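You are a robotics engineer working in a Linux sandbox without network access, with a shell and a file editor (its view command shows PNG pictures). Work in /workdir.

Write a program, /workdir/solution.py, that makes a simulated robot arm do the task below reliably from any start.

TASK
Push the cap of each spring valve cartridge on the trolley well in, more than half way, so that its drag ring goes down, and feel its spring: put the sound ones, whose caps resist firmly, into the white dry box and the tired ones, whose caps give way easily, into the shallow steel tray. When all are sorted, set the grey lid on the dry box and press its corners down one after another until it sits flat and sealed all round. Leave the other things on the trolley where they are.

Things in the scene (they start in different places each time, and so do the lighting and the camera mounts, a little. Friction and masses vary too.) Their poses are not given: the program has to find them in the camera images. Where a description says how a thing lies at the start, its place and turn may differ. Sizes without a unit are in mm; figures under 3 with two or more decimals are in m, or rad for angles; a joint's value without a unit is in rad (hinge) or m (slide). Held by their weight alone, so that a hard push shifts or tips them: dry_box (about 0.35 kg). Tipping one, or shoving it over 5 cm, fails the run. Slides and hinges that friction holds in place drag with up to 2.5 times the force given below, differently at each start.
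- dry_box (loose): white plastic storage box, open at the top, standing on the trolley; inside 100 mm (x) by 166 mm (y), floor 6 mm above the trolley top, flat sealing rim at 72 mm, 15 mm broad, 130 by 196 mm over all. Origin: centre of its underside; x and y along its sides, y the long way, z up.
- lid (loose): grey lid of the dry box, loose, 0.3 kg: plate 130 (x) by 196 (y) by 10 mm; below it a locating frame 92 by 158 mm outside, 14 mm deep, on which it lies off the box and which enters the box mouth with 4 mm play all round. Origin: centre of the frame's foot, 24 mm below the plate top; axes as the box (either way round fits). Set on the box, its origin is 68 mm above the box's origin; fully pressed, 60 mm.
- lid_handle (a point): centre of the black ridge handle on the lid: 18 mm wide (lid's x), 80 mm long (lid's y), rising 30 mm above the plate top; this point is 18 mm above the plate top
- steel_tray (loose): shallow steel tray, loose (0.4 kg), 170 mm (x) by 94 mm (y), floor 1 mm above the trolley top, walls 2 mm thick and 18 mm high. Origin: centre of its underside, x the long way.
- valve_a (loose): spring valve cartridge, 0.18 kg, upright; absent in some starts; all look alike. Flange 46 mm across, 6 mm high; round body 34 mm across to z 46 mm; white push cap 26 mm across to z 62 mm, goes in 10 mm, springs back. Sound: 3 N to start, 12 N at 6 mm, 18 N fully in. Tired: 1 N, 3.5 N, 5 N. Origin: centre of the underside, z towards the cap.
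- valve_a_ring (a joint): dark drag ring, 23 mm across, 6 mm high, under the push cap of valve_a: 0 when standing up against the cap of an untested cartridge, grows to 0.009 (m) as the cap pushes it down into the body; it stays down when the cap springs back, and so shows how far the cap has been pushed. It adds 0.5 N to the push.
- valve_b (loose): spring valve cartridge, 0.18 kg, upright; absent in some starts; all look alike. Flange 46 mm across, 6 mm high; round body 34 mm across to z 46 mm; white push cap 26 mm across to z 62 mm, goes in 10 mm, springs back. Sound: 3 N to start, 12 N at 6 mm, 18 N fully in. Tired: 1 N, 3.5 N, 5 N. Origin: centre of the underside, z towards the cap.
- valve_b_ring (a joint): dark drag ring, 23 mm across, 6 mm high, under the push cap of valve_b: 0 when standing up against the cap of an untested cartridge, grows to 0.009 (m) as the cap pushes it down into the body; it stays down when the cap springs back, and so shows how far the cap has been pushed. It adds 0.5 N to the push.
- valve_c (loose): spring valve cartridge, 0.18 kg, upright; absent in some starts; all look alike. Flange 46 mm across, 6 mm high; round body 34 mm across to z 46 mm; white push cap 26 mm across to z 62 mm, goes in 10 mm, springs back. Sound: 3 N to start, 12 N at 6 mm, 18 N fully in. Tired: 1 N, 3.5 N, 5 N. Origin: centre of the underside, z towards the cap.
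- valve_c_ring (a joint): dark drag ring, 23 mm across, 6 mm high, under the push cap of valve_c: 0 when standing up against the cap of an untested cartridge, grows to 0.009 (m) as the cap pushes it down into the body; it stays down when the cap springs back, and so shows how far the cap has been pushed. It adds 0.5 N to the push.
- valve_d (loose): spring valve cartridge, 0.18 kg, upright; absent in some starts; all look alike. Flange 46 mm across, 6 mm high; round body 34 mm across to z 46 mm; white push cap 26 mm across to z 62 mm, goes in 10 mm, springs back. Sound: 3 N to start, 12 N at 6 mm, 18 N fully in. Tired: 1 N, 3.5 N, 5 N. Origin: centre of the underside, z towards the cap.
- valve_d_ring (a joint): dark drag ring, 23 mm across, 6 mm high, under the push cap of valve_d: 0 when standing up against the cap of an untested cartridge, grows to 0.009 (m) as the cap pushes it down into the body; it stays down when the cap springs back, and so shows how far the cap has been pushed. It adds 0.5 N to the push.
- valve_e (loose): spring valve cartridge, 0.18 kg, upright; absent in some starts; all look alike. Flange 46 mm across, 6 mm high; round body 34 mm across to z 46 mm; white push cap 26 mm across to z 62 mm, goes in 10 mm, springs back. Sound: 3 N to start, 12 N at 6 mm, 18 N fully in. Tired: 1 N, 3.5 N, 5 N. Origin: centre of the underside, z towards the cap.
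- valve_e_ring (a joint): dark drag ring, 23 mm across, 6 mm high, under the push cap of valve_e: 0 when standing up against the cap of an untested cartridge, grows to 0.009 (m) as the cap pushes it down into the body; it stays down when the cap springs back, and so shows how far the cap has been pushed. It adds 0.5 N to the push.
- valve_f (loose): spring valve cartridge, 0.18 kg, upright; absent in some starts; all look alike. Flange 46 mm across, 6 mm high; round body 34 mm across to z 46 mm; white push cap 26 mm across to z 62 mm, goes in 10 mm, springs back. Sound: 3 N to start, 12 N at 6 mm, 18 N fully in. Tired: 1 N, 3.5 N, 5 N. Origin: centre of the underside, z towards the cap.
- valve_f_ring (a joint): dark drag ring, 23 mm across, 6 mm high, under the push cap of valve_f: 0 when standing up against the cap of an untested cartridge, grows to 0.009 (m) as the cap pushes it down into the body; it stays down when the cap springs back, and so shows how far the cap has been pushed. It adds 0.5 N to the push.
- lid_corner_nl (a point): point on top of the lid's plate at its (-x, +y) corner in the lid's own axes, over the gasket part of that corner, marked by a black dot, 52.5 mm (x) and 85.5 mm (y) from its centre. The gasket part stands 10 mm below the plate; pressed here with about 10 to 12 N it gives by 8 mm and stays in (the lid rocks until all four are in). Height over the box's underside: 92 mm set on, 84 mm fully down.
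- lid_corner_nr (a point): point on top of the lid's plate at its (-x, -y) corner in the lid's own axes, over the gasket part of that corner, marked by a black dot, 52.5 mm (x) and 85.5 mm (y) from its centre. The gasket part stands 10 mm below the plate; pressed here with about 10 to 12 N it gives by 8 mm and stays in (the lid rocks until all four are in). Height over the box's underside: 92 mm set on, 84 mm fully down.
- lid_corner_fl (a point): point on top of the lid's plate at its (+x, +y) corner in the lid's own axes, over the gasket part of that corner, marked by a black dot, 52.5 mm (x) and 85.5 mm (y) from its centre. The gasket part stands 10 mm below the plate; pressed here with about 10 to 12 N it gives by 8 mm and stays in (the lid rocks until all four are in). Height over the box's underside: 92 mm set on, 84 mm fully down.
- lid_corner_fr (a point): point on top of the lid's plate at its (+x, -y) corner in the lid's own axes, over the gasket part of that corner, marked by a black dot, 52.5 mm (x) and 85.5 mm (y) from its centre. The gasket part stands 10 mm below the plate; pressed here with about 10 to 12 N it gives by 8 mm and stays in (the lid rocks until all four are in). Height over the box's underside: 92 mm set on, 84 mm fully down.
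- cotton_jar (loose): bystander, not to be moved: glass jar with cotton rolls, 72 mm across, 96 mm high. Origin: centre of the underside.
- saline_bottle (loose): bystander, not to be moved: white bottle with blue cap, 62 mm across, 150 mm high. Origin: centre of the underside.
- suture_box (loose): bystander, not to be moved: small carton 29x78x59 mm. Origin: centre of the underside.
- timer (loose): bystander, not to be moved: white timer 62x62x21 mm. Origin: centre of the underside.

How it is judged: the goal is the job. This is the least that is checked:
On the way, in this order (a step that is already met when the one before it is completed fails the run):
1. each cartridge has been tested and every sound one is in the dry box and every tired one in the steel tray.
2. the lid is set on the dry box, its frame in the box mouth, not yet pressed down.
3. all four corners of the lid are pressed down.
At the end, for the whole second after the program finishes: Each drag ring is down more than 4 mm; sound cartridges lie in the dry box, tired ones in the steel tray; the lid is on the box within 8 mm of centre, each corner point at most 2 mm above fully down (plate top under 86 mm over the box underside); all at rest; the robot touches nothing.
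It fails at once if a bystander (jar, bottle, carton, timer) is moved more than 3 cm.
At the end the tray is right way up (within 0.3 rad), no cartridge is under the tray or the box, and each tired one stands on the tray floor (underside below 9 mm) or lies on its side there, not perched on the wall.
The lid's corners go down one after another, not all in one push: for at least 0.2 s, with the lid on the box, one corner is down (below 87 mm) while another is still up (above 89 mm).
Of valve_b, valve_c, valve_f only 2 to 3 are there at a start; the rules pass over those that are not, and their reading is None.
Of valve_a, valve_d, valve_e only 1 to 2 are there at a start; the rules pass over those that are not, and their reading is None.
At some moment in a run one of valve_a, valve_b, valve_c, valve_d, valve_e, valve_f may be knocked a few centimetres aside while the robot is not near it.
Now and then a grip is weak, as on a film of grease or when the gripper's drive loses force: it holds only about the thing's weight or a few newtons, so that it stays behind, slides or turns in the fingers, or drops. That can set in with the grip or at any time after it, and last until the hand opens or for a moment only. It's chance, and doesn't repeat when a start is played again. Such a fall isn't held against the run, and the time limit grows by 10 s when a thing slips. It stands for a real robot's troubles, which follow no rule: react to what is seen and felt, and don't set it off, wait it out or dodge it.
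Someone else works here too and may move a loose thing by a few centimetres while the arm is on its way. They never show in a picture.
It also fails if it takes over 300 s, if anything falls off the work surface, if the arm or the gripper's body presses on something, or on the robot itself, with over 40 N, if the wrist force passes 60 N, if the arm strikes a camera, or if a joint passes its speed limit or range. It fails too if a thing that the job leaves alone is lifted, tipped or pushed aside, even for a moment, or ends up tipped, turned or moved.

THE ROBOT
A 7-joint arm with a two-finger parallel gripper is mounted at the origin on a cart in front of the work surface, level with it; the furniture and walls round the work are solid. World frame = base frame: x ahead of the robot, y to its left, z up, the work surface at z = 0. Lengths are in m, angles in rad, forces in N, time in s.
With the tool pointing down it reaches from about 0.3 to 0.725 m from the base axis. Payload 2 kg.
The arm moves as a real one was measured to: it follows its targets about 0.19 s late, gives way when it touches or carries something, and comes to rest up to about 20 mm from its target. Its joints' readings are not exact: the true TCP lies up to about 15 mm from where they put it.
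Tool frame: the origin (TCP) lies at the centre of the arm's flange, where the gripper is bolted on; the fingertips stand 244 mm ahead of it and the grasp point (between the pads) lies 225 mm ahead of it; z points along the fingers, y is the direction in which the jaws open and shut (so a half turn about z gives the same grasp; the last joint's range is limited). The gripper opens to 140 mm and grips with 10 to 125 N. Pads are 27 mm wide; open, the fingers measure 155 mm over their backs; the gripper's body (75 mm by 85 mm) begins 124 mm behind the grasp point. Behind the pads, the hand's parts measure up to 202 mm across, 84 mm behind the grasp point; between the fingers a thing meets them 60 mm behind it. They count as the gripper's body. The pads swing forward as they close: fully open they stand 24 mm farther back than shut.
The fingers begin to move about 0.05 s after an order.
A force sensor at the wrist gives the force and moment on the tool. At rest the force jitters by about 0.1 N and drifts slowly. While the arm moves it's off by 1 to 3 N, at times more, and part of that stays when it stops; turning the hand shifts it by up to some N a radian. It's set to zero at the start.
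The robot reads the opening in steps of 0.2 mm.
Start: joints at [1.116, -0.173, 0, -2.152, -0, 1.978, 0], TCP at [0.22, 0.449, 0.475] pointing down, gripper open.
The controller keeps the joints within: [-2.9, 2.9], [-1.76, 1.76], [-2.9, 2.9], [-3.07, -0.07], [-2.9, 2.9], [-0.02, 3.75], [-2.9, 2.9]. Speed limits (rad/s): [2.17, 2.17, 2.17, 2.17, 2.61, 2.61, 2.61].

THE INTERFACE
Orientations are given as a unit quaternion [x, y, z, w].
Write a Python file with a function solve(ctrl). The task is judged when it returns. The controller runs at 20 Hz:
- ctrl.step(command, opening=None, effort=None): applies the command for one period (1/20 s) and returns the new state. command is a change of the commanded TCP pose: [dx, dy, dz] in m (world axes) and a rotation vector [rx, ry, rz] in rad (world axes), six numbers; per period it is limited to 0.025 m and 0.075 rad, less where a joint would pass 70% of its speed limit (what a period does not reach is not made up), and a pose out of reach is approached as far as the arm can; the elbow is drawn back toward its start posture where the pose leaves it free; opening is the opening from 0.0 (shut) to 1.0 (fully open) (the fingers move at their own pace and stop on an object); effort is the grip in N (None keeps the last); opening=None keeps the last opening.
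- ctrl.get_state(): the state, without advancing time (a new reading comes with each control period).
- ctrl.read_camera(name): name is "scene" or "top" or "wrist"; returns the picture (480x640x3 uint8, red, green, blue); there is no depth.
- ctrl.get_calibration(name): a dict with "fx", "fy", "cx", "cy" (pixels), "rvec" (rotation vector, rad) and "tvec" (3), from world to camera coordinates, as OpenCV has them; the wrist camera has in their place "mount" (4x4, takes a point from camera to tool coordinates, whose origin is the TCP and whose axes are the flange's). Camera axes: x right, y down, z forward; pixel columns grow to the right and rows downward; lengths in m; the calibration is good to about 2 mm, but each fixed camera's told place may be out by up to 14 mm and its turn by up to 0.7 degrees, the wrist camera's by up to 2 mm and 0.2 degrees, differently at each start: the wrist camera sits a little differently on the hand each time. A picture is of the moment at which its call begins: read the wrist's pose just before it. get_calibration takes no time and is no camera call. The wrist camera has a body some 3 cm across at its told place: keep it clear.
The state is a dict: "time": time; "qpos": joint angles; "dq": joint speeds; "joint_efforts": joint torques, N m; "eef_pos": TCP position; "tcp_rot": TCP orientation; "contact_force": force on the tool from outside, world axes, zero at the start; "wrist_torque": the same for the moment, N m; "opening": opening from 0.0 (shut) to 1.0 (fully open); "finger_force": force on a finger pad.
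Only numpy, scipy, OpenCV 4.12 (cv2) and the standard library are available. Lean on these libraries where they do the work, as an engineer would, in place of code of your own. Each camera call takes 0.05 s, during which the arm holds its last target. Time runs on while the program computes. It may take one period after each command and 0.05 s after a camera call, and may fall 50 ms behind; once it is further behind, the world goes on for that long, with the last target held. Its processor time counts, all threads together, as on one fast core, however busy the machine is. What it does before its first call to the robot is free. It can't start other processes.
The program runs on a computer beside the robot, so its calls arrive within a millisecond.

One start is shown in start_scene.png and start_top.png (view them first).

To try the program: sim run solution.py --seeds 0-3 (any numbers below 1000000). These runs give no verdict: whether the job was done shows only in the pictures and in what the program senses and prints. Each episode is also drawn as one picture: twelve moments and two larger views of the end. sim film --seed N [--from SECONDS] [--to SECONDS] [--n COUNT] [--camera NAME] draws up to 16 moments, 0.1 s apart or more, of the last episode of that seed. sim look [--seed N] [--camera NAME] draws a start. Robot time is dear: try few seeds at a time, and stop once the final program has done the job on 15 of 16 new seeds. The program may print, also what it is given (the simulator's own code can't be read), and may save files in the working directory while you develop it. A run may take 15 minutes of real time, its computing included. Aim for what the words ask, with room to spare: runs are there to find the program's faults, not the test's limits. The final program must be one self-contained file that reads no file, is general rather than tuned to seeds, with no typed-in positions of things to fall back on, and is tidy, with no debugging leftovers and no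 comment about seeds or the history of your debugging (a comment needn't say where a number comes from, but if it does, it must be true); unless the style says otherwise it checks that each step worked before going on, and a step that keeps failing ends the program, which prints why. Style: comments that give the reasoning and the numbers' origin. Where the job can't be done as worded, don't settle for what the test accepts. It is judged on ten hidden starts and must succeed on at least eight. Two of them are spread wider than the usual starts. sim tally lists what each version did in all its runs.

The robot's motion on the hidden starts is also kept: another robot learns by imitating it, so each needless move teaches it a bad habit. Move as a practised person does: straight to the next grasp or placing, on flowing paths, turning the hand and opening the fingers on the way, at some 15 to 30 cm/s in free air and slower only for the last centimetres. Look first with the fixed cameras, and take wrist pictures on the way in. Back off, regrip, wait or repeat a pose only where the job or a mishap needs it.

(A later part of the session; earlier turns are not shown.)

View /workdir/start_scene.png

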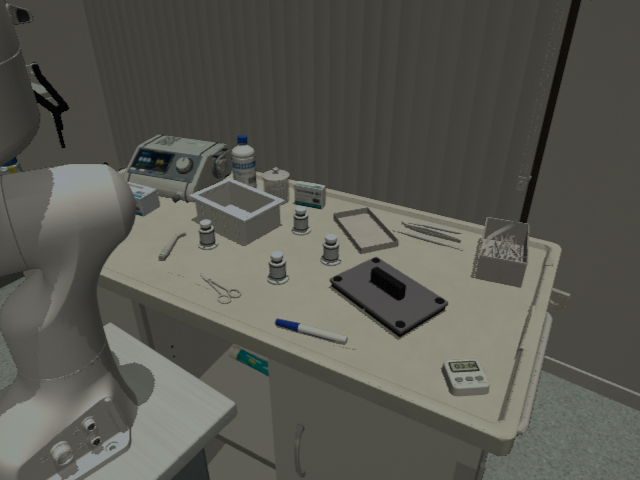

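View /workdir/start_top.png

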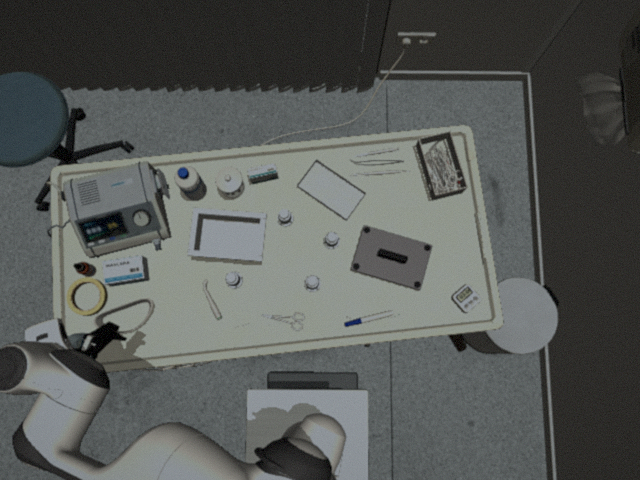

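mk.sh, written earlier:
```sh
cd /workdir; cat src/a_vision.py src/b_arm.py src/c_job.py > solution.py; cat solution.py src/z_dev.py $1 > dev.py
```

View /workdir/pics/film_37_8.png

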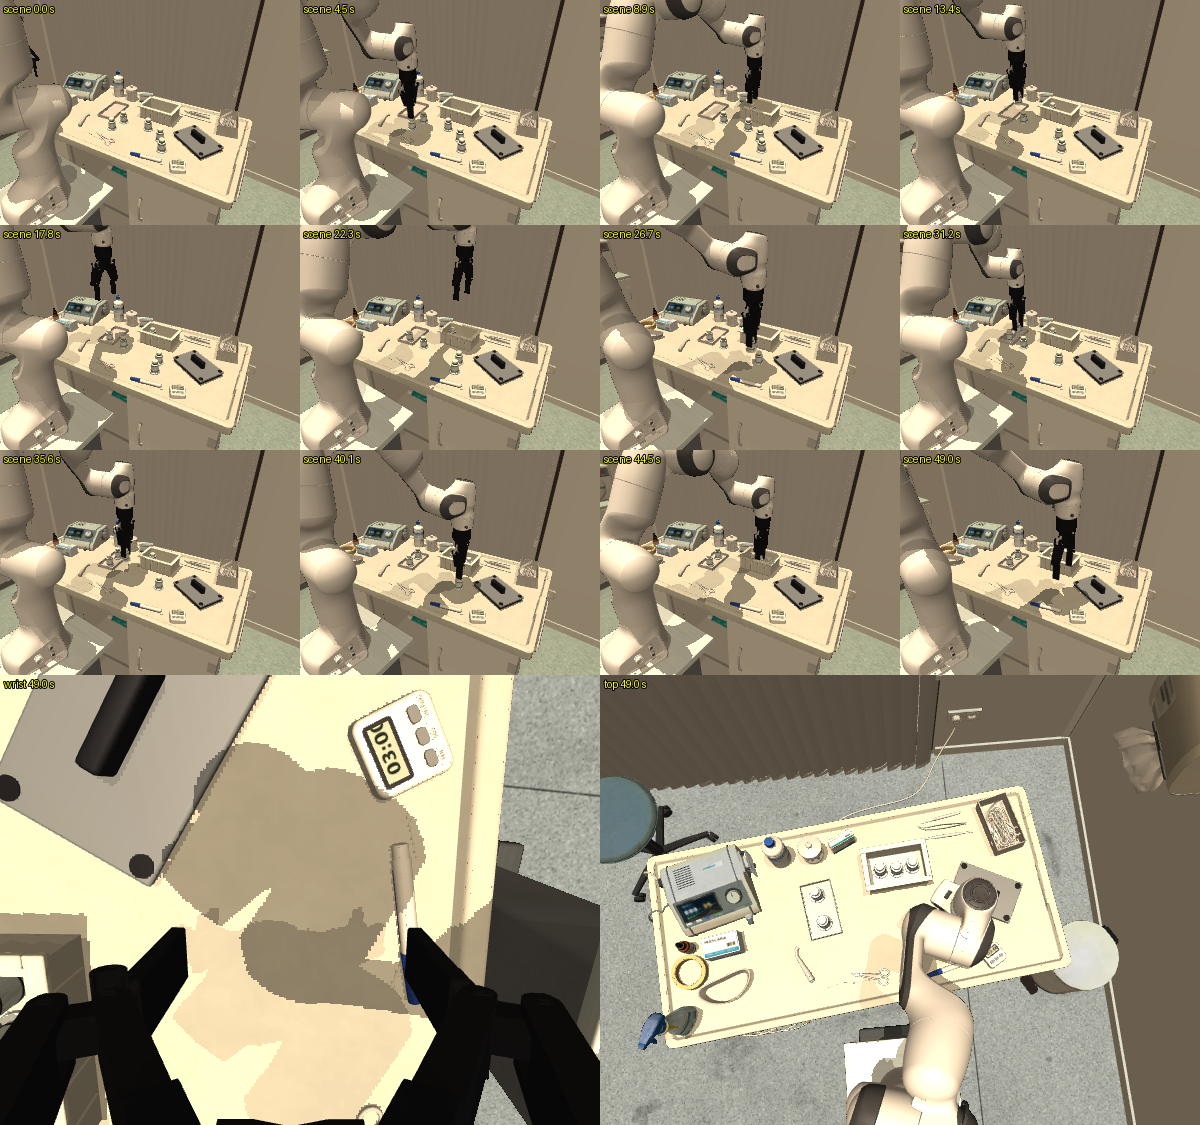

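```bash
cd /workdir; cat > src/dropdata.py <<'E'
# dev only: let each cartridge fall at a different point of the carry, photograph, go on
_grip=Job.grip; ST=dict(t=None,n=0)
def grip(self,*a):
    _grip(self,*a); ST['t']=self.arm.time+[.75,1.0,1.35,.6,1.6][ST['n']%5]; ST['n']+=1
Job.grip=grip
def HOOK(s,a):
    if ST['t'] and s.job.held and 0<s.job.arm.time-ST['t']<.3: return (a[0],.45,a[2])
    return a
def account_for(self,valve):
    arm=self.arm; ST['t']=None
    arm.ref, arm.velocity = np.r_[arm.tip[:2], max(arm.tip[2], arm.ref[2]), arm.ref[3]], np.zeros(4)
    self.release(.11); p=arm.tip.copy()
    for h in(.14,.24):
        self.move(np.r_[p[:2],h,arm.ref[3]]); self.pause(.6); self.wrist_view(); note('DROP',len(REC.pics)-1)
    self.picture('top');self.picture('scene')
    if valve in self.waiting: self.waiting.remove(valve)
    return True
Job.account_for=account_for
Job.run=Job.sort_all
E
sh mk.sh src/dropdata.py; sim run dev.py --seeds 7-9 | grep -E "tag|seed|STOP"; cat > dd.py <<'E'
exec(open('dv.py').read())
ims=[]
for t in sys.argv[1:]:
    d=pickle.load(open(f'data/r_{t}.pkl','rb'))
    for l in open(f'data/n_{t}.txt'):
        if 'DROP' in l:
            i=int(l.split()[-1]);im=cv2.resize(cv2.imdecode(d['pics'][i][2],1),(480,360));cv2.putText(im,f'{t} {i}',(5,22),0,.7,(255,0,0),2);ims.append(im)
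save('z',ims,4)
E
```

```text
seed 7: ran (47.29 s, 0.89 s of it while the program computed)
    STOP the place for a cartridge cannot be reached
    tag 9aa5b
seed 8: ran (45.18 s, 0.93 s of it while the program computed)
    tag 072f1
seed 9: ran (47.25 s, 0.8 s of it while the program computed)
    tag dc4d6
seed 7 drawn, picture: /workdir/pics/film_40_7.png
seed 8 drawn, picture: /workdir/pics/film_40_8.png
seed 9 drawn, picture: /workdir/pics/film_40_9.png
```

```bash
cd /workdir; cat src/a_vision.py
```

```bash
cd /workdir; cat src/b_arm.py; cat mk.sh src/z_dev.py src/dropdata.py dd.py dv.py ed.py nn.py sf.py
```

```bash
cd /workdir; sed -n 1,330p src/c_job.py
```

```bash
cd /workdir; sed -n '331,$p' src/c_job.py
```

```text
import copy
import itertools

import cv2
import numpy as np
from scipy import ndimage
from scipy.optimize import least_squares
from scipy.signal.windows import tukey
from scipy.spatial.transform import Rotation

cv2.setNumThreads(1)
MM = 1e-3


class Failure(Exception):
    """A step that cannot be made to work; the message says why."""


def rot_z(angle):
    c, s = np.cos(angle), np.sin(angle)
    return np.array([[c, -s, 0], [s, c, 0], [0, 0, 1]])


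def wrap(angle, period=2 * np.pi):
    return (angle + period / 2) % period - period / 2


# ------------------------------------------------------------------ shapes
# A shape is a few convex prisms (polygon, bottom, top, albedo), in mm. Sizes
# are the task's; albedos and small details were read off the pictures.

def block(x0, x1, y0, y1, z0, z1, albedo):
    return np.array([[x0, y0], [x1, y0], [x1, y1], [x0, y1]], float), z0, z1, albedo


def disc(radius, z0, z1, albedo, at=(0, 0), sides=24):
    a = np.arange(sides) * 2 * np.pi / sides
    # Corners a little outside the circle, so that the mean radius is right.
    r = radius * (1 + (np.pi / sides) ** 2 / 3)
    return r * np.c_[np.cos(a), np.sin(a)] + at, z0, z1, albedo


def frame(x, y, breadth, z0, z1, albedo):
    """Four walls round a hole that reaches to +-x and +-y."""
    X, Y = x + breadth, y + breadth
    return [block(x, X, -Y, Y, z0, z1, albedo), block(-X, -x, -Y, Y, z0, z1, albedo),
            block(-x, x, y, Y, z0, z1, albedo), block(-x, x, -Y, -y, z0, z1, albedo)]


class Shape:
    """Prisms as face planes (for ray casting) and as points along their edges."""

    def __init__(self, prisms, spacing=12, wall=None):
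        planes, albedos, self.starts, points, tangents, self.hulls = [], [], [], [], [], []
        for polygon, z0, z1, albedo in prisms:
            self.starts.append(len(planes))
            planes += [(0, 0, 1, z1), (0, 0, -1, -z0)]
            for a, b in zip(polygon, np.roll(polygon, -1, 0)):
                normal = np.array([b[1] - a[1], a[0] - b[0]]) / np.linalg.norm(b - a)
                planes.append((*normal, 0, normal @ a))
                edges = [((*a, z1), (*b, z1))]
                if z1 - z0 > 1:
                    edges.append(((*a, z0), (*b, z0)))
                if z1 - z0 > 8:
                    edges.append(((*a, z0), (*a, z1)))
                for p, q in np.array(edges):
                    length = np.linalg.norm(q - p)
                    n = max(1, round(length / spacing))
                    points += [p + (q - p) * (i + 0.5) / n for i in range(n)]
                    tangents += [(q - p) / length] * n
            albedos += [albedo] * (len(polygon) + 2)
            self.hulls.append(MM * np.array([(*p, z) for p in polygon for z in (z0, z1)]))
        planes = np.array(planes, np.float32)
        self.normals, self.offsets = planes[:, :3], planes[:, 3] * np.float32(MM)
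        self.albedos = np.array(albedos)
        self.points, self.tangents = np.array(points) * MM, np.array(tangents)
        self.corners = np.vstack(self.hulls)
        self.half = np.abs(self.corners[:, :2]).max(0)
        self.round = len(prisms[0][0]) > 4
        self.wall = wall and wall * MM  # of a container, as seen from above

    def cast(self, origin, rays):
        """Where each ray first meets the shape (inf for a miss), and on which face."""
        slope = self.normals @ rays.T.astype(np.float32)
        reach = (self.offsets - self.normals @ origin.astype(np.float32))[:, None] / (slope + 1e-9)
        entries = np.where(slope < 0, reach, -np.inf)
        exits = np.where(slope < 0, np.inf, reach)
        first, face = np.full(len(rays), np.inf), np.zeros(len(rays), int)
        for a, b in zip(self.starts, self.starts[1:] + [len(slope)]):
            enter = entries[a:b].max(0)
            hit = (enter < exits[a:b].min(0)) & (enter < first)
            first[hit], face[hit] = enter[hit], a + entries[a:b, hit].argmax(0)
        return first, face


CORNERS = np.array([[1, 1], [1, -1], [-1, -1], [-1, 1]]) * [52.5, 85.5]
VALVE = Shape([disc(23, 0, 6, 0.85), disc(17, 6, 46, 0.85), disc(11.5, 46, 52, 0.3, sides=12),
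               disc(13, 52, 62, 1.1)], spacing=5)
BOX = Shape([block(-50, 50, -83, 83, 0, 6, 1.15)] + frame(50, 83, 4, 0, 67, 1.15)
            + frame(50, 83, 15, 67, 72, 1.15), wall=15)
TRAY = Shape([block(-83, 83, -45, 45, 0, 1, 0.85)] + frame(83, 45, 2, 0, 18, 0.8), wall=2)
LID = Shape([block(-65, 65, -98, 98, 14, 24, 0.45), block(-61, 61, -94, 94, 4, 14, 0.25),
             block(-46, 46, -79, 79, 0, 4, 0.45), block(-9, 9, -40, 40, 24, 54, 0.12)]
            + [disc(8.5, 24, 24.3, 0.15, at=c, sides=10) for c in CORNERS])
JAR = Shape([disc(36, 0, 82, 1.0), disc(7, 82, 96, 1.0, sides=8)])
BOTTLE = Shape([disc(31, 0, 116, 1.1), disc(13, 116, 150, 0.35, sides=12)])
CARTON = Shape([block(-14.5, 14.5, -39, 39, 0, 59, 1.2)], spacing=6)


class Thing:
    """A shape at a pose."""

    def __init__(self, shape, pos, rot=np.eye(3)):
        self.shape, self.pos, self.rot = shape, np.array(pos, float), rot
        self.contents = []  # of a container
        self.home = None    # of a tested cartridge: its container
        self.seen, self.evidence = -np.inf, 0.0  # when the wrist camera last saw it, and how well

    def copy(self):
        return Thing(self.shape, self.pos, self.rot)

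    def relative_to(self, other):
        return Thing(self.shape, other.to_own(self.pos), other.rot.T @ self.rot)

    def carried_by(self, other):
        return Thing(self.shape, other.to_world(self.pos), other.rot @ self.rot)

    def move_to(self, pose):
        for thing in self.contents:
            thing.move_to(thing.relative_to(self).carried_by(pose))
        self.pos, self.rot = pose.pos, pose.rot

    def to_world(self, points):
        return points @ self.rot.T + self.pos

    def to_own(self, points):
        return (points - self.pos) @ self.rot

    @property
    def yaw(self):
        return np.arctan2(self.rot[1, 0], self.rot[0, 0])

    @property
    def top(self):
        return self.to_world(self.shape.corners)[:, 2].max()

    @property
    def bottom(self):
        return self.to_world(self.shape.corners)[:, 2].min()

    @property
    def lying(self):
        """For a cartridge: on its side, or leaning on something by over 0.25 rad."""
        return self.shape is VALVE and abs(self.rot[2, 2]) < 0.97

    def shades(self):
        """Brightness of each face, the trolley's being 1; upright faces get half the light."""
        return self.shape.albedos * (0.5 + 0.5 * np.maximum(self.shape.normals @ self.rot[2], 0))

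    def distance(self, xy):
        """Distance in plan from points to the thing's footprint, negative inside."""
        xy = np.asarray(xy)[..., :2] - self.pos[:2]
        if self.shape.round and not self.lying:
            return np.linalg.norm(xy, axis=-1) - self.shape.half[0]
        if self.lying:
            axis = self.rot[:2, 2] / np.linalg.norm(self.rot[:2, 2])
            ends = self.shape.corners @ self.rot[:2].T @ axis
            own = np.stack([xy @ axis - (ends.max() + ends.min()) / 2, xy @ [-axis[1], axis[0]]], -1)
            out = np.abs(own) - [np.ptp(ends) / 2, self.shape.half[0]]
        else:
            out = np.abs(xy @ rot_z(self.yaw)[:2, :2]) - self.shape.half
        return np.linalg.norm(np.maximum(out, 0), axis=-1) + np.minimum(out.max(-1), 0)


# ------------------------------------------------------------------ vision
# Colours and lighting change from start to start, but faces that look up are
# always brighter than upright ones. So a shape predicts a set of edges, each
# with a bright side, and things are found by matching those to the picture.

class View:
    """One picture and the camera that took it (rot: camera axes in the world)."""

    def __init__(self, image, calibration, rot, pos):
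        self.rot, self.pos = rot, pos
        self.focal = np.array([calibration['fx'], calibration['fy']])
        self.centre = np.array([calibration['cx'], calibration['cy']])
        self.image = image
        # In the logarithm an edge has about the same strength in light and in shadow.
        self.log = cv2.log(cv2.cvtColor(image.astype(np.float32), cv2.COLOR_RGB2GRAY) + 12)
        self.free = np.ones(image.shape[:2], np.uint8)
        self.gradients, self.directions = {}, {}

    def tinted(self):
        """The same view with whatever is less green than the trolley made darker. Under a low
        lamp the steel tray differs from the trolley by little else than its hue."""
        view = copy.copy(self)
        colours = cv2.log(self.image.astype(np.float32) + 12)
        green = cv2.transform(colours, np.array([[-1, 2, -1]], np.float32))
        view.log, view.gradients, view.directions = self.log + 2.5 * cv2.GaussianBlur(green, (0, 0), 1.3), {}, {}
        return view

    def project(self, points):
        p = (points - self.pos) @ self.rot
        return p[..., :2] / p[..., 2:] * self.focal + self.centre

    def rays(self, pixels):
        """World directions, scaled so that distance along them is depth."""
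        return np.c_[(pixels - self.centre) / self.focal, np.ones(len(pixels))] @ self.rot.T

    def pixel_size(self, point):
        return np.linalg.norm(point - self.pos) / self.focal[0]

    def hide(self, points):
        """Disregard the part of the picture that the points' hull covers, with a margin."""
        pixels = cv2.convexHull(self.project(points).round().astype(np.int32))
        cv2.fillConvexPoly(self.free, pixels, 0)
        cv2.polylines(self.free, [pixels], True, 0, 10)

    def gradient(self, blur):
        """Brightness gradient (two channels), scaled so that a step edge reads its own height."""
        if blur not in self.gradients:
            smooth = cv2.GaussianBlur(self.log, (0, 0), blur)
            scale = 2.5 * np.hypot(blur, 1) / 8
            self.gradients[blur] = cv2.merge([cv2.Sobel(smooth, -1, *d, scale=scale) * self.free
                                              for d in ((1, 0), (0, 1))])
        return self.gradients[blur]

    def direction(self, blur):
        """Unit gradient, faded where the step is under 10 %, which may be noise or texture."""
        if blur not in self.directions:
            gx, gy = cv2.split(self.gradient(blur))
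            size = cv2.sqrt(gx * gx + gy * gy + 0.1 ** 2)
            self.directions[blur] = cv2.merge([gx / size, gy / size])
        return self.directions[blur]


def sample(image, u, v, method=cv2.INTER_LINEAR):
    return cv2.remap(image, np.asarray(u, np.float32), np.asarray(v, np.float32), method)


def across(field, u, v, normals):
    """A gradient field's component along the edge normals; a row of u, v per edge point."""
    return (sample(field, u, v) * normals[:, None]).sum(-1)


def outline(thing, view, others=()):
    """The edges of a thing that a view should show: world points, picture normals
    towards the bright side, weights by expected contrast, and which are not hidden."""
    shape = thing.shape
    points = thing.to_world(shape.points)
    pixels = view.project(points)
    along = view.project(points + MM * shape.tangents @ thing.rot.T) - pixels
    normals = along[:, ::-1] * [1, -1] / (np.linalg.norm(along, axis=1, keepdims=True) + 1e-9)
    # Cast a ray 0.2 mm to either side of each edge point and compare what they meet.
    side = normals * 0.2 * MM / view.pixel_size(thing.pos)
    depth, face = shape.cast(thing.to_own(view.pos), view.rays(np.r_[pixels + side, pixels - side]) @ thing.rot)
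    shade = np.where(np.isinf(depth), 0, np.log(thing.shades())[face]).reshape(2, -1)
    contrast = shade[0] - shade[1]
    own_depth = (points - view.pos) @ view.rot[:, 2]
    keep = (np.abs(depth.reshape(2, -1).min(0) - own_depth) < 4 * MM) & (np.abs(contrast) > 0.12)
    points, pixels, contrast, own_depth = points[keep], pixels[keep], contrast[keep], own_depth[keep]
    seen = sample(view.free, pixels[:, :1], pixels[:, 1:], cv2.INTER_NEAREST)[:, 0] > 0
    for other in others:
        if np.linalg.norm(other.pos - thing.pos) < 0.3:
            seen &= other.shape.cast(other.to_own(view.pos), view.rays(pixels) @ other.rot)[0] > own_depth
    return points, normals[keep] * np.sign(contrast)[:, None], np.minimum(np.abs(contrast), 0.5), seen


def match_map(thing, view, shifts, pitch, most=80):
    """How well the picture matches the thing moved by each of the plan shifts (0 to 1)."""
    points, normals, weights, _ = outline(thing, view)
    pick = np.linspace(0, len(points) - 1, min(most, len(points))).astype(int)
    p = ((points[pick] - view.pos) @ view.rot).astype(np.float32)
    d = (shifts @ view.rot[:2]).astype(np.float32)
    (fx, fy), (cx, cy) = view.focal.tolist(), view.centre.tolist()
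    z = p[:, 2:] + d[:, 2]
    u, v = (p[:, :1] + d[:, 0]) / z * fx + cx, (p[:, 1:2] + d[:, 1]) / z * fy + cy
    blur = float(np.clip(round(0.5 * pitch / view.pixel_size(thing.pos)), 0.8, 3))
    # As complex numbers, all the dot products and their weighted sum are one matrix product.
    wanted = (weights[pick] / weights[pick].sum() * (normals[pick] @ [1, -1j])).astype(np.complex64)
    return (wanted @ sample(view.direction(blur), u, v, cv2.INTER_NEAREST).view(np.complex64)[..., 0]).real


def search(thing, view, span, pitch, turns=(0,), count=1):
    """The best matching poses within +-span of the thing's, best first, as (match, thing)."""
    steps = np.arange(-round(span / pitch), round(span / pitch) + 1) * pitch
    shifts = np.stack(np.meshgrid(steps, steps), -1).reshape(-1, 2)
    turned = [Thing(thing.shape, thing.pos, rot_z(a) @ thing.rot) for a in turns]
    maps = np.array([match_map(t, view, shifts, pitch) for t in turned])
    best = maps.max(0).reshape(len(steps), -1)
    peaks = np.flatnonzero(best == ndimage.maximum_filter(best, 2 * round(0.015 / pitch) + 1))
    peaks = peaks[np.argsort(-best.flat[peaks])[:count]]
    return [(best.flat[i], Thing(thing.shape, thing.pos + [*shifts[i], 0], turned[maps[:, i].argmax()].rot))
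            for i in peaks]


def edge_equations(thing, view, edges, reach):
    """Look up to `reach` pixels across each predicted edge for the real one. Returns the
    weighted linear equations for a small shift and turn of the thing that meets them."""
    points, normals, weights = edges
    pixels = view.project(points)
    offsets = np.arange(-reach - 1, reach + 1.25, 0.5)
    profile = across(view.gradient(0.8), pixels[:, :1] + normals[:, :1] * offsets,
                     pixels[:, 1:] + normals[:, 1:] * offsets, normals)
    left, mid, right = profile[:, :-2], profile[:, 1:-1], profile[:, 2:]
    # Strength counts only up to a point: a shadow's edge is often the stronger one.
    merit = ((mid > left) & (mid >= right) & (mid > 0.04)) * np.minimum(mid, 0.2)
    merit = merit * np.exp(-0.5 * (offsets[1:-1] / reach) ** 2)
    at = np.arange(len(points)), merit.argmax(1)
    miss = offsets[1:-1][at[1]] + 0.25 * (right[at] - left[at]) / np.maximum(2 * mid[at] - left[at] - right[at], 1e-6)
    miss = np.where(merit[at] > 0, miss, 0)
    trust = np.sqrt(weights / 0.5 * merit[at] / 0.2) / (1 + (miss / (0.5 * reach)) ** 2)
    p = (points - view.pos) @ view.rot
    scaled = normals * view.focal / p[:, 2:]
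    push = np.c_[scaled, -(scaled * p[:, :2]).sum(1) / p[:, 2]] @ view.rot.T
    return np.c_[push, np.cross(points - thing.pos, push)] * trust[:, None], miss * trust


def refine(thing, view, others=(), height=0.0, tilt=0.0, reaches=(4, 3, 2, 1.5, 1.5)):
    """Gauss-Newton fit of a pose to the edges. `height` and `tilt` say how far those may be
    off. Returns the fitted thing, its match (0 to 1) and the share of it that is in sight."""
    fit = thing.copy()
    spin = 1e-6 if thing.shape.round and not thing.lying else 0.2
    prior = 1 / np.array([0.02, 0.02, height + 1e-6, tilt + 1e-6, tilt + 1e-6, spin])
    total = np.zeros(6)
    for i, reach in enumerate(reaches):
        if i % 3 == 0:
            points, normals, weights, seen = outline(fit, view, others)
            if seen.sum() < 12:
                return fit, 0.0, 0.0
            share = weights[seen].sum() / weights.sum()
            own, normals, weights = fit.to_own(points[seen]), normals[seen], weights[seen]
        rows, misses = edge_equations(fit, view, (fit.to_world(own), normals, weights), reach)
        step = np.linalg.solve(rows.T @ rows + np.diag(prior ** 2), rows.T @ misses - prior ** 2 * total)
        total += step
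        fit.pos, fit.rot = fit.pos + step[:3], Rotation.from_rotvec(step[3:]).as_matrix() @ fit.rot
    pixels = view.project(fit.to_world(own))
    match = weights @ across(view.direction(0.8), pixels[:, :1], pixels[:, 1:], normals)[:, 0] / weights.sum()
    return fit, float(match), share


def polish(thing, view, others=(), **freedom):
    """Refine a pose that may still be half a coarse search step off."""
    turns = (0,) if thing.shape.round and not thing.lying else (-0.04, 0, 0.04)
    return refine(search(thing, view, 0.008, 0.002, turns)[0][1], view, others, **freedom)


def spot(thing, view, span):
    """Places within +-span where a blurry view shows a small thing, as (match, thing).
    Details under a pixel wide blend there, so this correlates with a blurred rendering."""
    core = middle(thing)
    centre = view.project(core).round().astype(int)
    half, reach = (int(np.ceil(size / view.pixel_size(core))) for size in (0.035, span))
    steps = (np.arange(-2 * half, 2 * half + 2) - 0.5) / 2
    rays = view.rays(np.stack(np.meshgrid(steps, steps), -1).reshape(-1, 2) + centre)
    depth, face = thing.shape.cast(thing.to_own(view.pos), rays @ thing.rot)
    shade = np.where(np.isinf(depth), 1, thing.shades()[face]).reshape(len(steps), -1).astype(np.float32)
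    template = np.log(cv2.GaussianBlur(cv2.resize(shade, None, fx=0.5, fy=0.5, interpolation=cv2.INTER_AREA),
                                       (0, 0), 0.8))
    window = cv2.getRectSubPix(view.log, (2 * (half + reach) + 1,) * 2, centre.tolist())
    details = [cv2.GaussianBlur(a, (0, 0), 0.6) - cv2.GaussianBlur(a, (0, 0), 2) for a in (window, template)]
    match = cv2.matchTemplate(*details, cv2.TM_CCORR_NORMED)
    found = []
    for v, u in np.argwhere((match == ndimage.maximum_filter(match, 11)) & (match > 0.45)):
        ray = view.rays(view.project(core[None]) + [u - reach, v - reach])[0]
        point = view.pos + ray * (core[2] - view.pos[2]) / ray[2]
        found.append((match[v, u], Thing(thing.shape, thing.pos + point - core, thing.rot)))
    return found


def align(view, pairs):
    """Correct a camera's told pose (good to 14 mm and 0.7 degrees) so that it agrees with
    another: each pair is one thing as the other camera placed it and as this one did."""
    points = np.vstack([true.to_world(true.shape.hulls[0]) for true, _ in pairs])
    pixels = np.vstack([view.project(seen.to_world(seen.shape.hulls[0])) for _, seen in pairs])
    rot, pos = view.rot, view.pos

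    def misfit(change):
        view.rot, view.pos = Rotation.from_rotvec(change[3:]).as_matrix() @ rot, pos + change[:3]
        return np.r_[(view.project(points) - pixels).ravel(), change[:3] / 0.014, change[3:] / 0.012]

    misfit(least_squares(misfit, np.zeros(6), x_scale=0.01).x)


def best_first(found, apart):
    """Sort (match, thing) pairs and drop those too near a better one."""
    kept = []
    for match, thing in sorted(found, key=lambda f: -f[0]):
        if all(np.linalg.norm(thing.pos[:2] - other.pos[:2]) > apart for _, other in kept):
            kept.append((match, thing))
    return kept


def find_large(shape, views, known, doubt, both=False):
    """Search the whole work area in the first view (or in both) and confirm in the other, which
    may disagree by up to `doubt`. Returns, best first, (joint match, thing in either view)."""
    turns = (0,) if shape.round else np.arange(30) * np.pi / 30
    results = []
    for order in (1, -1)[:1 + both]:
        view, second = views[::order]
        found = [f for y in (-0.22, 0.22) for f in search(Thing(shape, [0.57, y, 0]), view, 0.22, 0.008, turns, 8)]
        free = [(match, thing) for match, thing in found if np.hypot(*thing.pos[:2]) < 0.8
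                and all(other.distance(thing.pos) > 0.7 * shape.half.min() for other in known)]
        for _, thing in best_first(free, 0.02)[:4]:
            fit, match, _ = polish(thing, view, known)
            again, match_again, _ = refine(search(fit, second, doubt, 0.003)[0][1], second)
            results.append((match + match_again, *(fit, again)[::order]))
    return sorted(results, key=lambda r: -r[0])


def find_valves(top, scene, known, between=lambda: None):
    """The upright cartridges on the trolley, as (match, thing). The top view proposes them;
    the sharper scene view has an equal say as far as nothing hides them from it."""
    spots = []
    for x in np.arange(0.34, 0.75, 0.13):
        for y in np.arange(-0.455, 0.46, 0.13):
            spots += spot(Thing(VALVE, [x, y, 0]), top, 0.07)
        between()
    spots = best_first([(match, valve) for match, valve in spots if np.hypot(*valve.pos[:2]) < 0.77
                        and all(other.distance(valve.pos) > 0.008 for other in known)], 0.04)[:9]
    found = []
    for match, valve in spots:
        others = known + [other for m, other in spots if other is not valve and m > 0.6]
        _, side_match, share = refine(search(valve, scene, 0.012, 0.002)[0][1], scene, others, reaches=(2, 1.5))
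        # A true cartridge scores about 0.15 less on edges than on the rendering.
        found.append(((match + share * (side_match + 0.15)) / (1 + share), valve))
        between()
    return best_first(found, 0.04)


def find_fallen(poses, view, centre, span, others):
    """Search round a place for a thing that may have come to rest in any of the poses, at any
    yaw. Returns the best (match, thing), or (0, None)."""
    shape = poses[0].shape
    small = shape is VALVE
    # Seen from close by, the edges that show change with the place: search tile by tile.
    tiles = round(span / 0.06) if small else 1
    steps = (2 * np.arange(tiles) + 1 - tiles) * span / tiles
    found = []
    for pose in poses:
        turns = (0,) if small and not pose.lying else np.arange(30) * np.pi / (15 if small else 30)
        for x, y in itertools.product(steps, steps):
            start = Thing(shape, pose.pos + [centre[0] + x, centre[1] + y, 0], pose.rot)
            if outline(start, view)[3].any():
                found += search(start, view, span / tiles, 0.004 if small else 0.007, turns, 2)
    best = (0, None)
    for _, thing in sorted(found, key=lambda f: -f[0])[:14]:
        thing = search(thing, view, 0.004, 0.002, (0, -0.05, 0.05, -0.1, 0.1))[0][1]
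        for _ in range(2 if small else 3):
            thing, match, share = refine(thing, view, others, height=0.004 if small else 0.02,
                                         tilt=0.1 if thing.lying or not small else 0.01, reaches=(8, 6, 4, 3, 2, 2))
        taken = any(np.linalg.norm(middle(thing) - middle(other)) < 0.03 for other in others if other.shape is shape)
        if share > 0.5 and match > best[0] and not taken:
            best = match, thing
    return best


def middle(thing):
    """The point of a cartridge's axis where its body is gripped."""
    return thing.to_world(np.array([0, 0, 0.03]))
```

```text


# ------------------------------------------------------------------ the arm
PERIOD = 0.05
FINGERS = 0.244                     # flange to fingertips
STROKE = 0.14                       # full opening
DOWN = np.diag([1.0, -1.0, -1.0])   # tool axes when it points down with no turn
SPEED, TURN_RATE, ACCELERATION = 0.27, 1.1, 0.8
GRIP_FORCE = 50
TRIM_LIMIT = np.repeat([0.02, 0.08], 3)
# The arm's links (a, d, twist in quarter turns); they reproduce the told TCP pose.
LINKS = [(0, 0.333, 0), (0, 0, -1), (0, 0.316, 1), (0.0825, 0, 1), (-0.0825, 0.384, -1), (0, 0, 1), (0.088, 0.107, 1)]
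# Fitted to logged motion: stiffness at the tool and in the joints, and the joints' friction.
TOOL_STIFFNESS = np.diag([435.0] * 3 + [21.0] * 3)
JOINT_STIFFNESS = np.diag([29.0, 25, 41, 29, 45, 20, 16])
JOINT_FRICTION = np.array([0.8, 1.2, 0.8, 1.0, 1.1, 0.75, 0.85])


def jacobian(joints):
    pose, axes, origins = np.eye(4), [], []
    for (a, d, twist), angle in zip(LINKS, joints):
        link = np.eye(4)
        link[:3, :3] = Rotation.from_euler('XZ', [twist * np.pi / 2, angle]).as_matrix()
        link[:3, 3] = [a, 0, 0] + d * link[:3, 2]
        pose = pose @ link
        axes.append(pose[:3, 2])
        origins.append(pose[:3, 3])
    return np.vstack([np.cross(axes, pose[:3, 3] - origins).T, np.transpose(axes)])


def way_length(move):
    """Length of a sideways move, or of its turn at the same pace if that takes longer."""
    return max(np.linalg.norm(move[:2]), abs(move[3]) * SPEED / TURN_RATE)


def braking_speed(distance, top):
    """The speed from which a smooth stop just ends at the goal, at most `top`."""
    soft = ACCELERATION / 7
    return min(top, np.sqrt(2 * ACCELERATION * abs(distance) + soft ** 2) - soft)


class Arm:
    """Leads the point between the fingertips along a reference (x, y, z, yaw), tool down."""

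    def __init__(self, ctrl):
        self.ctrl = ctrl
        self.wrist = ctrl.get_calibration('wrist')
        self.read(ctrl.get_state())
        self.sent_pos, self.sent_rot, self.sent_time = self.flange, self.rot, self.time
        self.ref, self.velocity = np.r_[self.tip, self.yaw], np.zeros(4)
        self.refs, self.forces = [self.ref] * 7, [self.force] * 9
        self.trim, self.yielded, self.sliding, self.stray = np.zeros(6), np.zeros(6), np.zeros(7), 0.0
        self.opening, self.effort = STROKE, GRIP_FORCE
        self.load = 0.0         # weight in the hand
        self.rest_force = None  # while feeling for something: the force read in free air

    def read(self, state):
        self.time, self.flange, self.joints = state['time'], np.array(state['eef_pos']), state['qpos']
        self.rot = Rotation.from_quat(state['tcp_rot']).as_matrix()
        self.tip = self.flange + FINGERS * self.rot[:, 2]
        bearing = np.arctan2(self.flange[1], self.flange[0])
        self.yaw = bearing + wrap(np.arctan2(self.rot[1, 0], self.rot[0, 0]) - bearing)
        self.force = np.array(state['contact_force'])
        self.gap, self.squeeze = state['opening'] * STROKE, state['finger_force']

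    def start_feeling(self):
        """The sensor's offset changes with every move, so zero it afresh for each contact."""
        self.rest_force = np.median(self.forces, 0)

    @property
    def felt(self):
        return np.zeros(3) if self.rest_force is None else self.force - self.rest_force

    def tick(self, law=lambda: np.zeros(4)):
        """One control period. `law` gives the velocity wanted of the reference."""
        self.read(self.ctrl.get_state())
        missed = min(6, round((self.time - self.sent_time) / PERIOD))
        self.refs = (self.refs + [self.ref] * missed)[-7:]
        # A period lost to a picture is made up for, so that the arm does not falter.
        for _ in range(1 + min(missed, 1)):
            change = law() - self.velocity
            limit = 1.3 * ACCELERATION * PERIOD
            change[[0, 1, 3]] *= min(1, limit / (way_length(change) + 1e-9))
            change[2] = np.clip(change[2], -limit, limit)
            self.velocity = self.velocity + change
            self.ref = self.ref + self.velocity * PERIOD
        lead = self.lead()
        lead[2] += 0.002 * change[2] / PERIOD  # or its inertia would carry it past the end of a descent
        rot = Rotation.from_rotvec(lead[3:]).as_matrix() @ rot_z(self.ref[3]) @ DOWN
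        shift = self.ref[:3] + [0, 0, FINGERS] + lead[:3] - self.sent_pos
        turn = Rotation.from_matrix(rot @ self.sent_rot.T).as_rotvec()
        # Stay under the controller's limits per period: what it cuts off would be lost.
        scale = 1 / max(1, np.linalg.norm(shift) / 0.022, np.linalg.norm(turn) / 0.068)
        self.sent_pos = self.sent_pos + scale * shift
        self.sent_rot = Rotation.from_rotvec(scale * turn).as_matrix() @ self.sent_rot
        self.read(self.ctrl.step(scale * np.r_[shift, turn], self.opening / STROKE, self.effort))
        self.sent_time = self.time
        self.refs = self.refs[1:] + [self.ref]
        if self.rest_force is None:
            self.forces = self.forces[1:] + [self.force]

    def lead(self):
        """How far the flange's target must lead the reference for the soft arm to follow it:
        what friction and load will take is sent ahead, and the rest is fed back."""
        # The arm follows about 0.19 s late, so it is compared with references of that age.
        due = np.average(self.refs, 0, [1, 2, 3, 2, 1, 0, 0])
        self.stray = np.linalg.norm(due[:2] - self.tip[:2])
        error = np.r_[due[:3] + [0, 0, FINGERS] - self.flange,
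                      Rotation.from_matrix(rot_z(due[3]) @ DOWN @ self.rot.T).as_rotvec()]
        pressing = max(self.felt[2], 0)
        if self.rest_force is not None:
            error[2] = 0
        if pressing > 3:
            # The fingertips now stick where they are: give way sideways, lest the thing tip over.
            error[:2] = 0
            self.yielded[:2] += 0.004 * PERIOD * self.felt[:2]
        if pressing <= 3 or self.velocity[2] > 0:
            self.yielded *= 0.7
        # At speed the error is mostly one of timing, and is not worth remembering.
        calm = 1 / (1 + np.linalg.norm(self.refs[-1][:3] - self.refs[0][:3]) / 0.009)
        self.trim = np.clip(self.trim + 1.5 * calm * PERIOD * error, -TRIM_LIMIT, TRIM_LIMIT)
        J = jacobian(self.joints)
        inverse = np.linalg.pinv(J)
        rates = inverse @ (np.r_[self.velocity[:3], 0, 0, self.velocity[3]] + 6 * calm * error)
        rates -= 0.8 * self.joints[2] * (np.eye(7) - inverse @ J)[2]  # the elbow's drift home
        self.sliding = np.clip(self.sliding + rates * PERIOD / 0.004, -1, 1)
        give = J @ np.linalg.inv(J.T @ TOOL_STIFFNESS @ J + JOINT_STIFFNESS)
        sag = give @ J[2]  # per newton of upward force
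        return (self.trim + self.yielded + 0.6 * error + give @ (0.9 * JOINT_FRICTION * self.sliding)
                + sag * (self.load - pressing * np.array([1, 1, 0, 1, 1, 1])))

    def towards(self, goal, across=SPEED, vertical=SPEED):
        """Reference velocity that ends at the goal, the turn finishing with the sideways move."""
        gap = goal - self.ref
        distance = way_length(gap) + 1e-9
        velocity = gap / distance * braking_speed(distance, across)
        velocity[2] = np.sign(gap[2]) * braking_speed(gap[2], vertical)
        return velocity

    def hand(self):
        return Thing(None, self.flange, self.rot)

    def look(self):
        """The hand's pose and a wrist picture of the same moment, the fingers masked out."""
        self.read(self.ctrl.get_state())
        mount = self.wrist['mount']
        view = View(self.ctrl.read_camera('wrist'), self.wrist, self.rot @ mount[:3, :3],
                    self.flange + self.rot @ mount[:3, 3])
        inner = self.gap / 2 / MM
        # Pad, knuckle and links of one finger as (half width, y, z) in tool axes, mm.
        for part in ([(14, inner, 244), (14, inner + 8, 244), (14, inner, 175), (14, inner + 10, 175)],
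                     [(14, inner, 203), (14, inner + 17, 203), (14, inner, 160), (14, inner + 17, 160)],
                     [(15, inner, 175), (15, inner + 36, 180), (20, 8, 90), (20, 62, 90)]):
            for side in (1, -1):
                view.hide(self.hand().to_world(MM * np.array([(s * x, side * y, z) for x, y, z in part
                                                              for s in (1, -1)])))
        return self.hand(), view
cd /workdir; cat src/a_vision.py src/b_arm.py src/c_job.py > solution.py; cat solution.py src/z_dev.py $1 > dev.py


import pickle, time, traceback, hashlib
np.set_printoptions(precision=1,suppress=True,linewidth=200)
NOTES=[]
class Rec:
    def __init__(s,c): s.c=c; s.log=[]; s.pics=[]; s.get_state=c.get_state; s.get_calibration=c.get_calibration; s.job=None
    def step(s,*a):
        a=HOOK(s,a)
        r=s.c.step(*a); arm=s.job.arm; s.log.append(dict(r,ref=arm.ref.copy(),trim=arm.trim.copy(),cmd=a)); return r
    def read_camera(s,n):
        st=s.c.get_state(); im=s.c.read_camera(n); s.pics.append((n,st,im)); return im
AFTER=lambda j:0
HOOK=lambda s,a:a
NAMES={VALVE:'valve',BOX:'box',TRAY:'tray',LID:'lid',JAR:'jar',BOTTLE:'bottle',CARTON:'carton'}
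def note(*a): NOTES.append('%.2f '%REC.c.get_state()['time']+' '.join(str(x) for x in a))
_refine=refine
def refine(thing,view,*a,**k):
    r=_refine(thing,view,*a,**k)
    if REC.log:
        note('   fit',NAMES[thing.shape],'pic',len(REC.pics)-1,REC.pics[-1][0],r[0].pos*1e3,'yaw %.3f'%r[0].yaw,r[0].rot[:2,2]*1e3,'m %.2f sh %.2f'%r[1:],'tip',REC.job.arm.tip*1e3)
        FITS.append((len(REC.pics)-1,NAMES[thing.shape],r[0].pos,r[0].rot,r[1],r[2],view.rot,view.pos))
    return r
FITS=[]
def wrapm(n):
    f=getattr(Job,n)
    def g(self,*a,**k):
        if n in('approach','pick','place','pick_lid','set_lid_on','seal','find_again'): note(n)
        r=f(self,*a,**k)
        if n=='push': note('push',a[0]*1e3,' '.join('%.1f/%.1f'%(z*1e3,f) for z,f in r.T),'lat',self.arm.felt)
        if n in('lower','travel'): note(n,r,'err',(np.r_[self.arm.tip,self.arm.yaw]-a[0]())*1e3)
        if n=='grip': note('grip gap %.1f'%(self.arm.gap*1e3),self.held.pos*1e3)
        if n in('choose_slot','grip_yaw'): note(n,r if n=='grip_yaw' else (r[0]*1e3,r[1]))
        if n=='survey': note('survey',*[(NAMES[t.shape],(t.pos[:2]*1e3).round().tolist()) for t in self.things()])
        return r
    setattr(Job,n,g)
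for n in 'approach pick place pick_lid set_lid_on seal push lower travel grip choose_slot grip_yaw survey find_again'.split(): wrapm(n)
def solve(ctrl):
    global REC
    REC=c=Rec(ctrl); job=c.job=Job.__new__(Job)
    try:
        job.__init__(c); job.run(); AFTER(job)
    except Exception as e:
        print('STOP',traceback.format_exc()[-700:] if not isinstance(e,Failure) else e)
    tag=hashlib.md5(ctrl.get_calibration('top')['tvec'].tobytes()).hexdigest()[:5]; print('tag',tag)
    for n in('top','scene','wrist'): c.read_camera(n)
    open(f'/workdir/data/n_{tag}.txt','w').write('\n'.join(NOTES)+'\n')
    pickle.dump(dict(log=c.log,pics=[(n,s,cv2.imencode('.jpg',i,[cv2.IMWRITE_JPEG_QUALITY,96])[1]) for n,s,i in c.pics],fits=FITS,cal={n:c.get_calibration(n) for n in('top','scene','wrist')}),open(f'/workdir/data/r_{tag}.pkl','wb'))
_fv=find_valves
def find_valves(*a):
    r=_fv(*a); note('valves',[(round(float(m),2),(v.pos[:2]*1e3).round().tolist()) for m,v in r]); return r

_spot=spot
def spot(t,v,span):
    r=_spot(t,v,span)
    if span==0.055: note('spot pic',len(REC.pics)-1,[(round(float(m),2),((x.pos-t.pos)[:2]*1e3).round().tolist()) for m,x in r])
    return r
# dev only: let each cartridge fall at a different point of the carry, photograph, go on
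_grip=Job.grip; ST=dict(t=None,n=0)
def grip(self,*a):
    _grip(self,*a); ST['t']=self.arm.time+[.75,1.0,1.35,.6,1.6][ST['n']%5]; ST['n']+=1
Job.grip=grip
def HOOK(s,a):
    if ST['t'] and s.job.held and 0<s.job.arm.time-ST['t']<.3: return (a[0],.45,a[2])
    return a
def account_for(self,valve):
    arm=self.arm; ST['t']=None
    arm.ref, arm.velocity = np.r_[arm.tip[:2], max(arm.tip[2], arm.ref[2]), arm.ref[3]], np.zeros(4)
    self.release(.11); p=arm.tip.copy()
    for h in(.14,.24):
        self.move(np.r_[p[:2],h,arm.ref[3]]); self.pause(.6); self.wrist_view(); note('DROP',len(REC.pics)-1)
    self.picture('top');self.picture('scene')
    if valve in self.waiting: self.waiting.remove(valve)
    return True
Job.account_for=account_for
Job.run=Job.sort_all
exec(open('dv.py').read())
ims=[]
for t in sys.argv[1:]:
    d=pickle.load(open(f'data/r_{t}.pkl','rb'))
    for l in open(f'data/n_{t}.txt'):
        if 'DROP' in l:
            i=int(l.split()[-1]);im=cv2.resize(cv2.imdecode(d['pics'][i][2],1),(480,360));cv2.putText(im,f'{t} {i}',(5,22),0,.7,(255,0,0),2);ims.append(im)
save('z',ims,4)
import pickle,time,sys
exec(open('src/a_vision.py').read())
def fixed(img,c):
    r=Rotation.from_rotvec(c['rvec']).as_matrix().T; v=View(img,c,r,-r@c['tvec']); v.img=img; return v
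def wrist(img,s,c):
    r=Rotation.from_quat(s['tcp_rot']).as_matrix(); v=View(img,c,r@c['mount'][:3,:3],s['eef_pos']+r@c['mount'][:3,3]); v.img=img; return v
def draw(v,things,k=2,gain=1.3):
    im=np.clip(cv2.resize(v.img,None,fx=k,fy=k,interpolation=cv2.INTER_CUBIC)*gain,0,255).astype('u1')
    for t in things:
        P,N,w,seen=outline(t,v)
        for p,n,s in zip((v.project(P)+.5)*k-.5,N,seen):
            cv2.circle(im,tuple((p*16).astype(int)),16,(255,0,0) if s else (0,0,255),-1,cv2.LINE_AA,4)
    return im
def save(name,ims,cols):
    ims=list(ims)
    while len(ims)%cols: ims.append(ims[0]*0)
    cv2.imwrite('pics/'+name+'.png',np.vstack([np.hstack(ims[i:i+cols]) for i in range(0,len(ims),cols)])[...,::-1])
np.set_printoptions(precision=1,suppress=True,linewidth=200)
class Ed:
    def __init__(s,f): s.f='/workdir/src/'+f; s.s=open(s.f).read()
    def __call__(s,a,b):
        assert s.s.count(a)==1,(s.s.count(a),a)
        s.s=s.s.replace(a,b)
    def between(s,a,b,new):
        i=s.s.index(a); j=s.s.index(b,i); s.s=s.s[:i]+new+s.s[j:]
    def save(s): open(s.f,'w').write(s.s)
import sys,re
a,b=map(float,sys.argv[2:4]);L=[l for l in open(f'data/n_{sys.argv[1]}.txt') if l.strip() and a<=float(l.split()[0])<=b]
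out=[]
for l in L:
    m=re.search(r'fit (\w+) pic (\d+).* m (-?[\d.]+) sh ([\d.]+)',l)
    if m:
        k=m.group(1,2);s=float(m[3])
        if out and out[-1][0]==k:
            if s>out[-1][1]: out[-1][1:3]=s,l
            out[-1][3].append(m[3]);continue
        out.append([k,s,l,[m[3]]])
    else: out.append([None,0,l,[]])
for k,s,l,o in out: print(l.rstrip()[:330],' '.join(sorted(o,reverse=True)[1:4]))
exec(open('dv.py').read())
d=pickle.load(open(f'data/r_{sys.argv[1]}.pkl','rb'));S=dict(valve=VALVE,box=BOX,tray=TRAY,lid=LID);ims=[]
for i in map(int,sys.argv[2:]):
    n,s,im=d['pics'][i];im=cv2.imdecode(im,1);fs=[f for f in d['fits'] if f[0]==i];v=wrist(im,s,d['cal'][n]) if n=='wrist' else fixed(im,d['cal'][n])
    if fs: f=max(fs,key=lambda f:f[4]*(f[5]>.3));v.rot,v.pos=f[6:8]
    th=[Thing(S[f[1]],f[2],f[3])] if fs else []
    o=draw(v,th,1,1.2) if n=='wrist' else draw(v,th,2,1.6)[220:700,240:880] if n=='scene' else draw(v,th,2,1.3)[240:720,320:960]
    o=o.copy();cv2.putText(o,'%d %.1f'%(i,s['time']),(5,22),0,.7,(255,255,0),2);ims.append(o)
save('z',ims,3)
```

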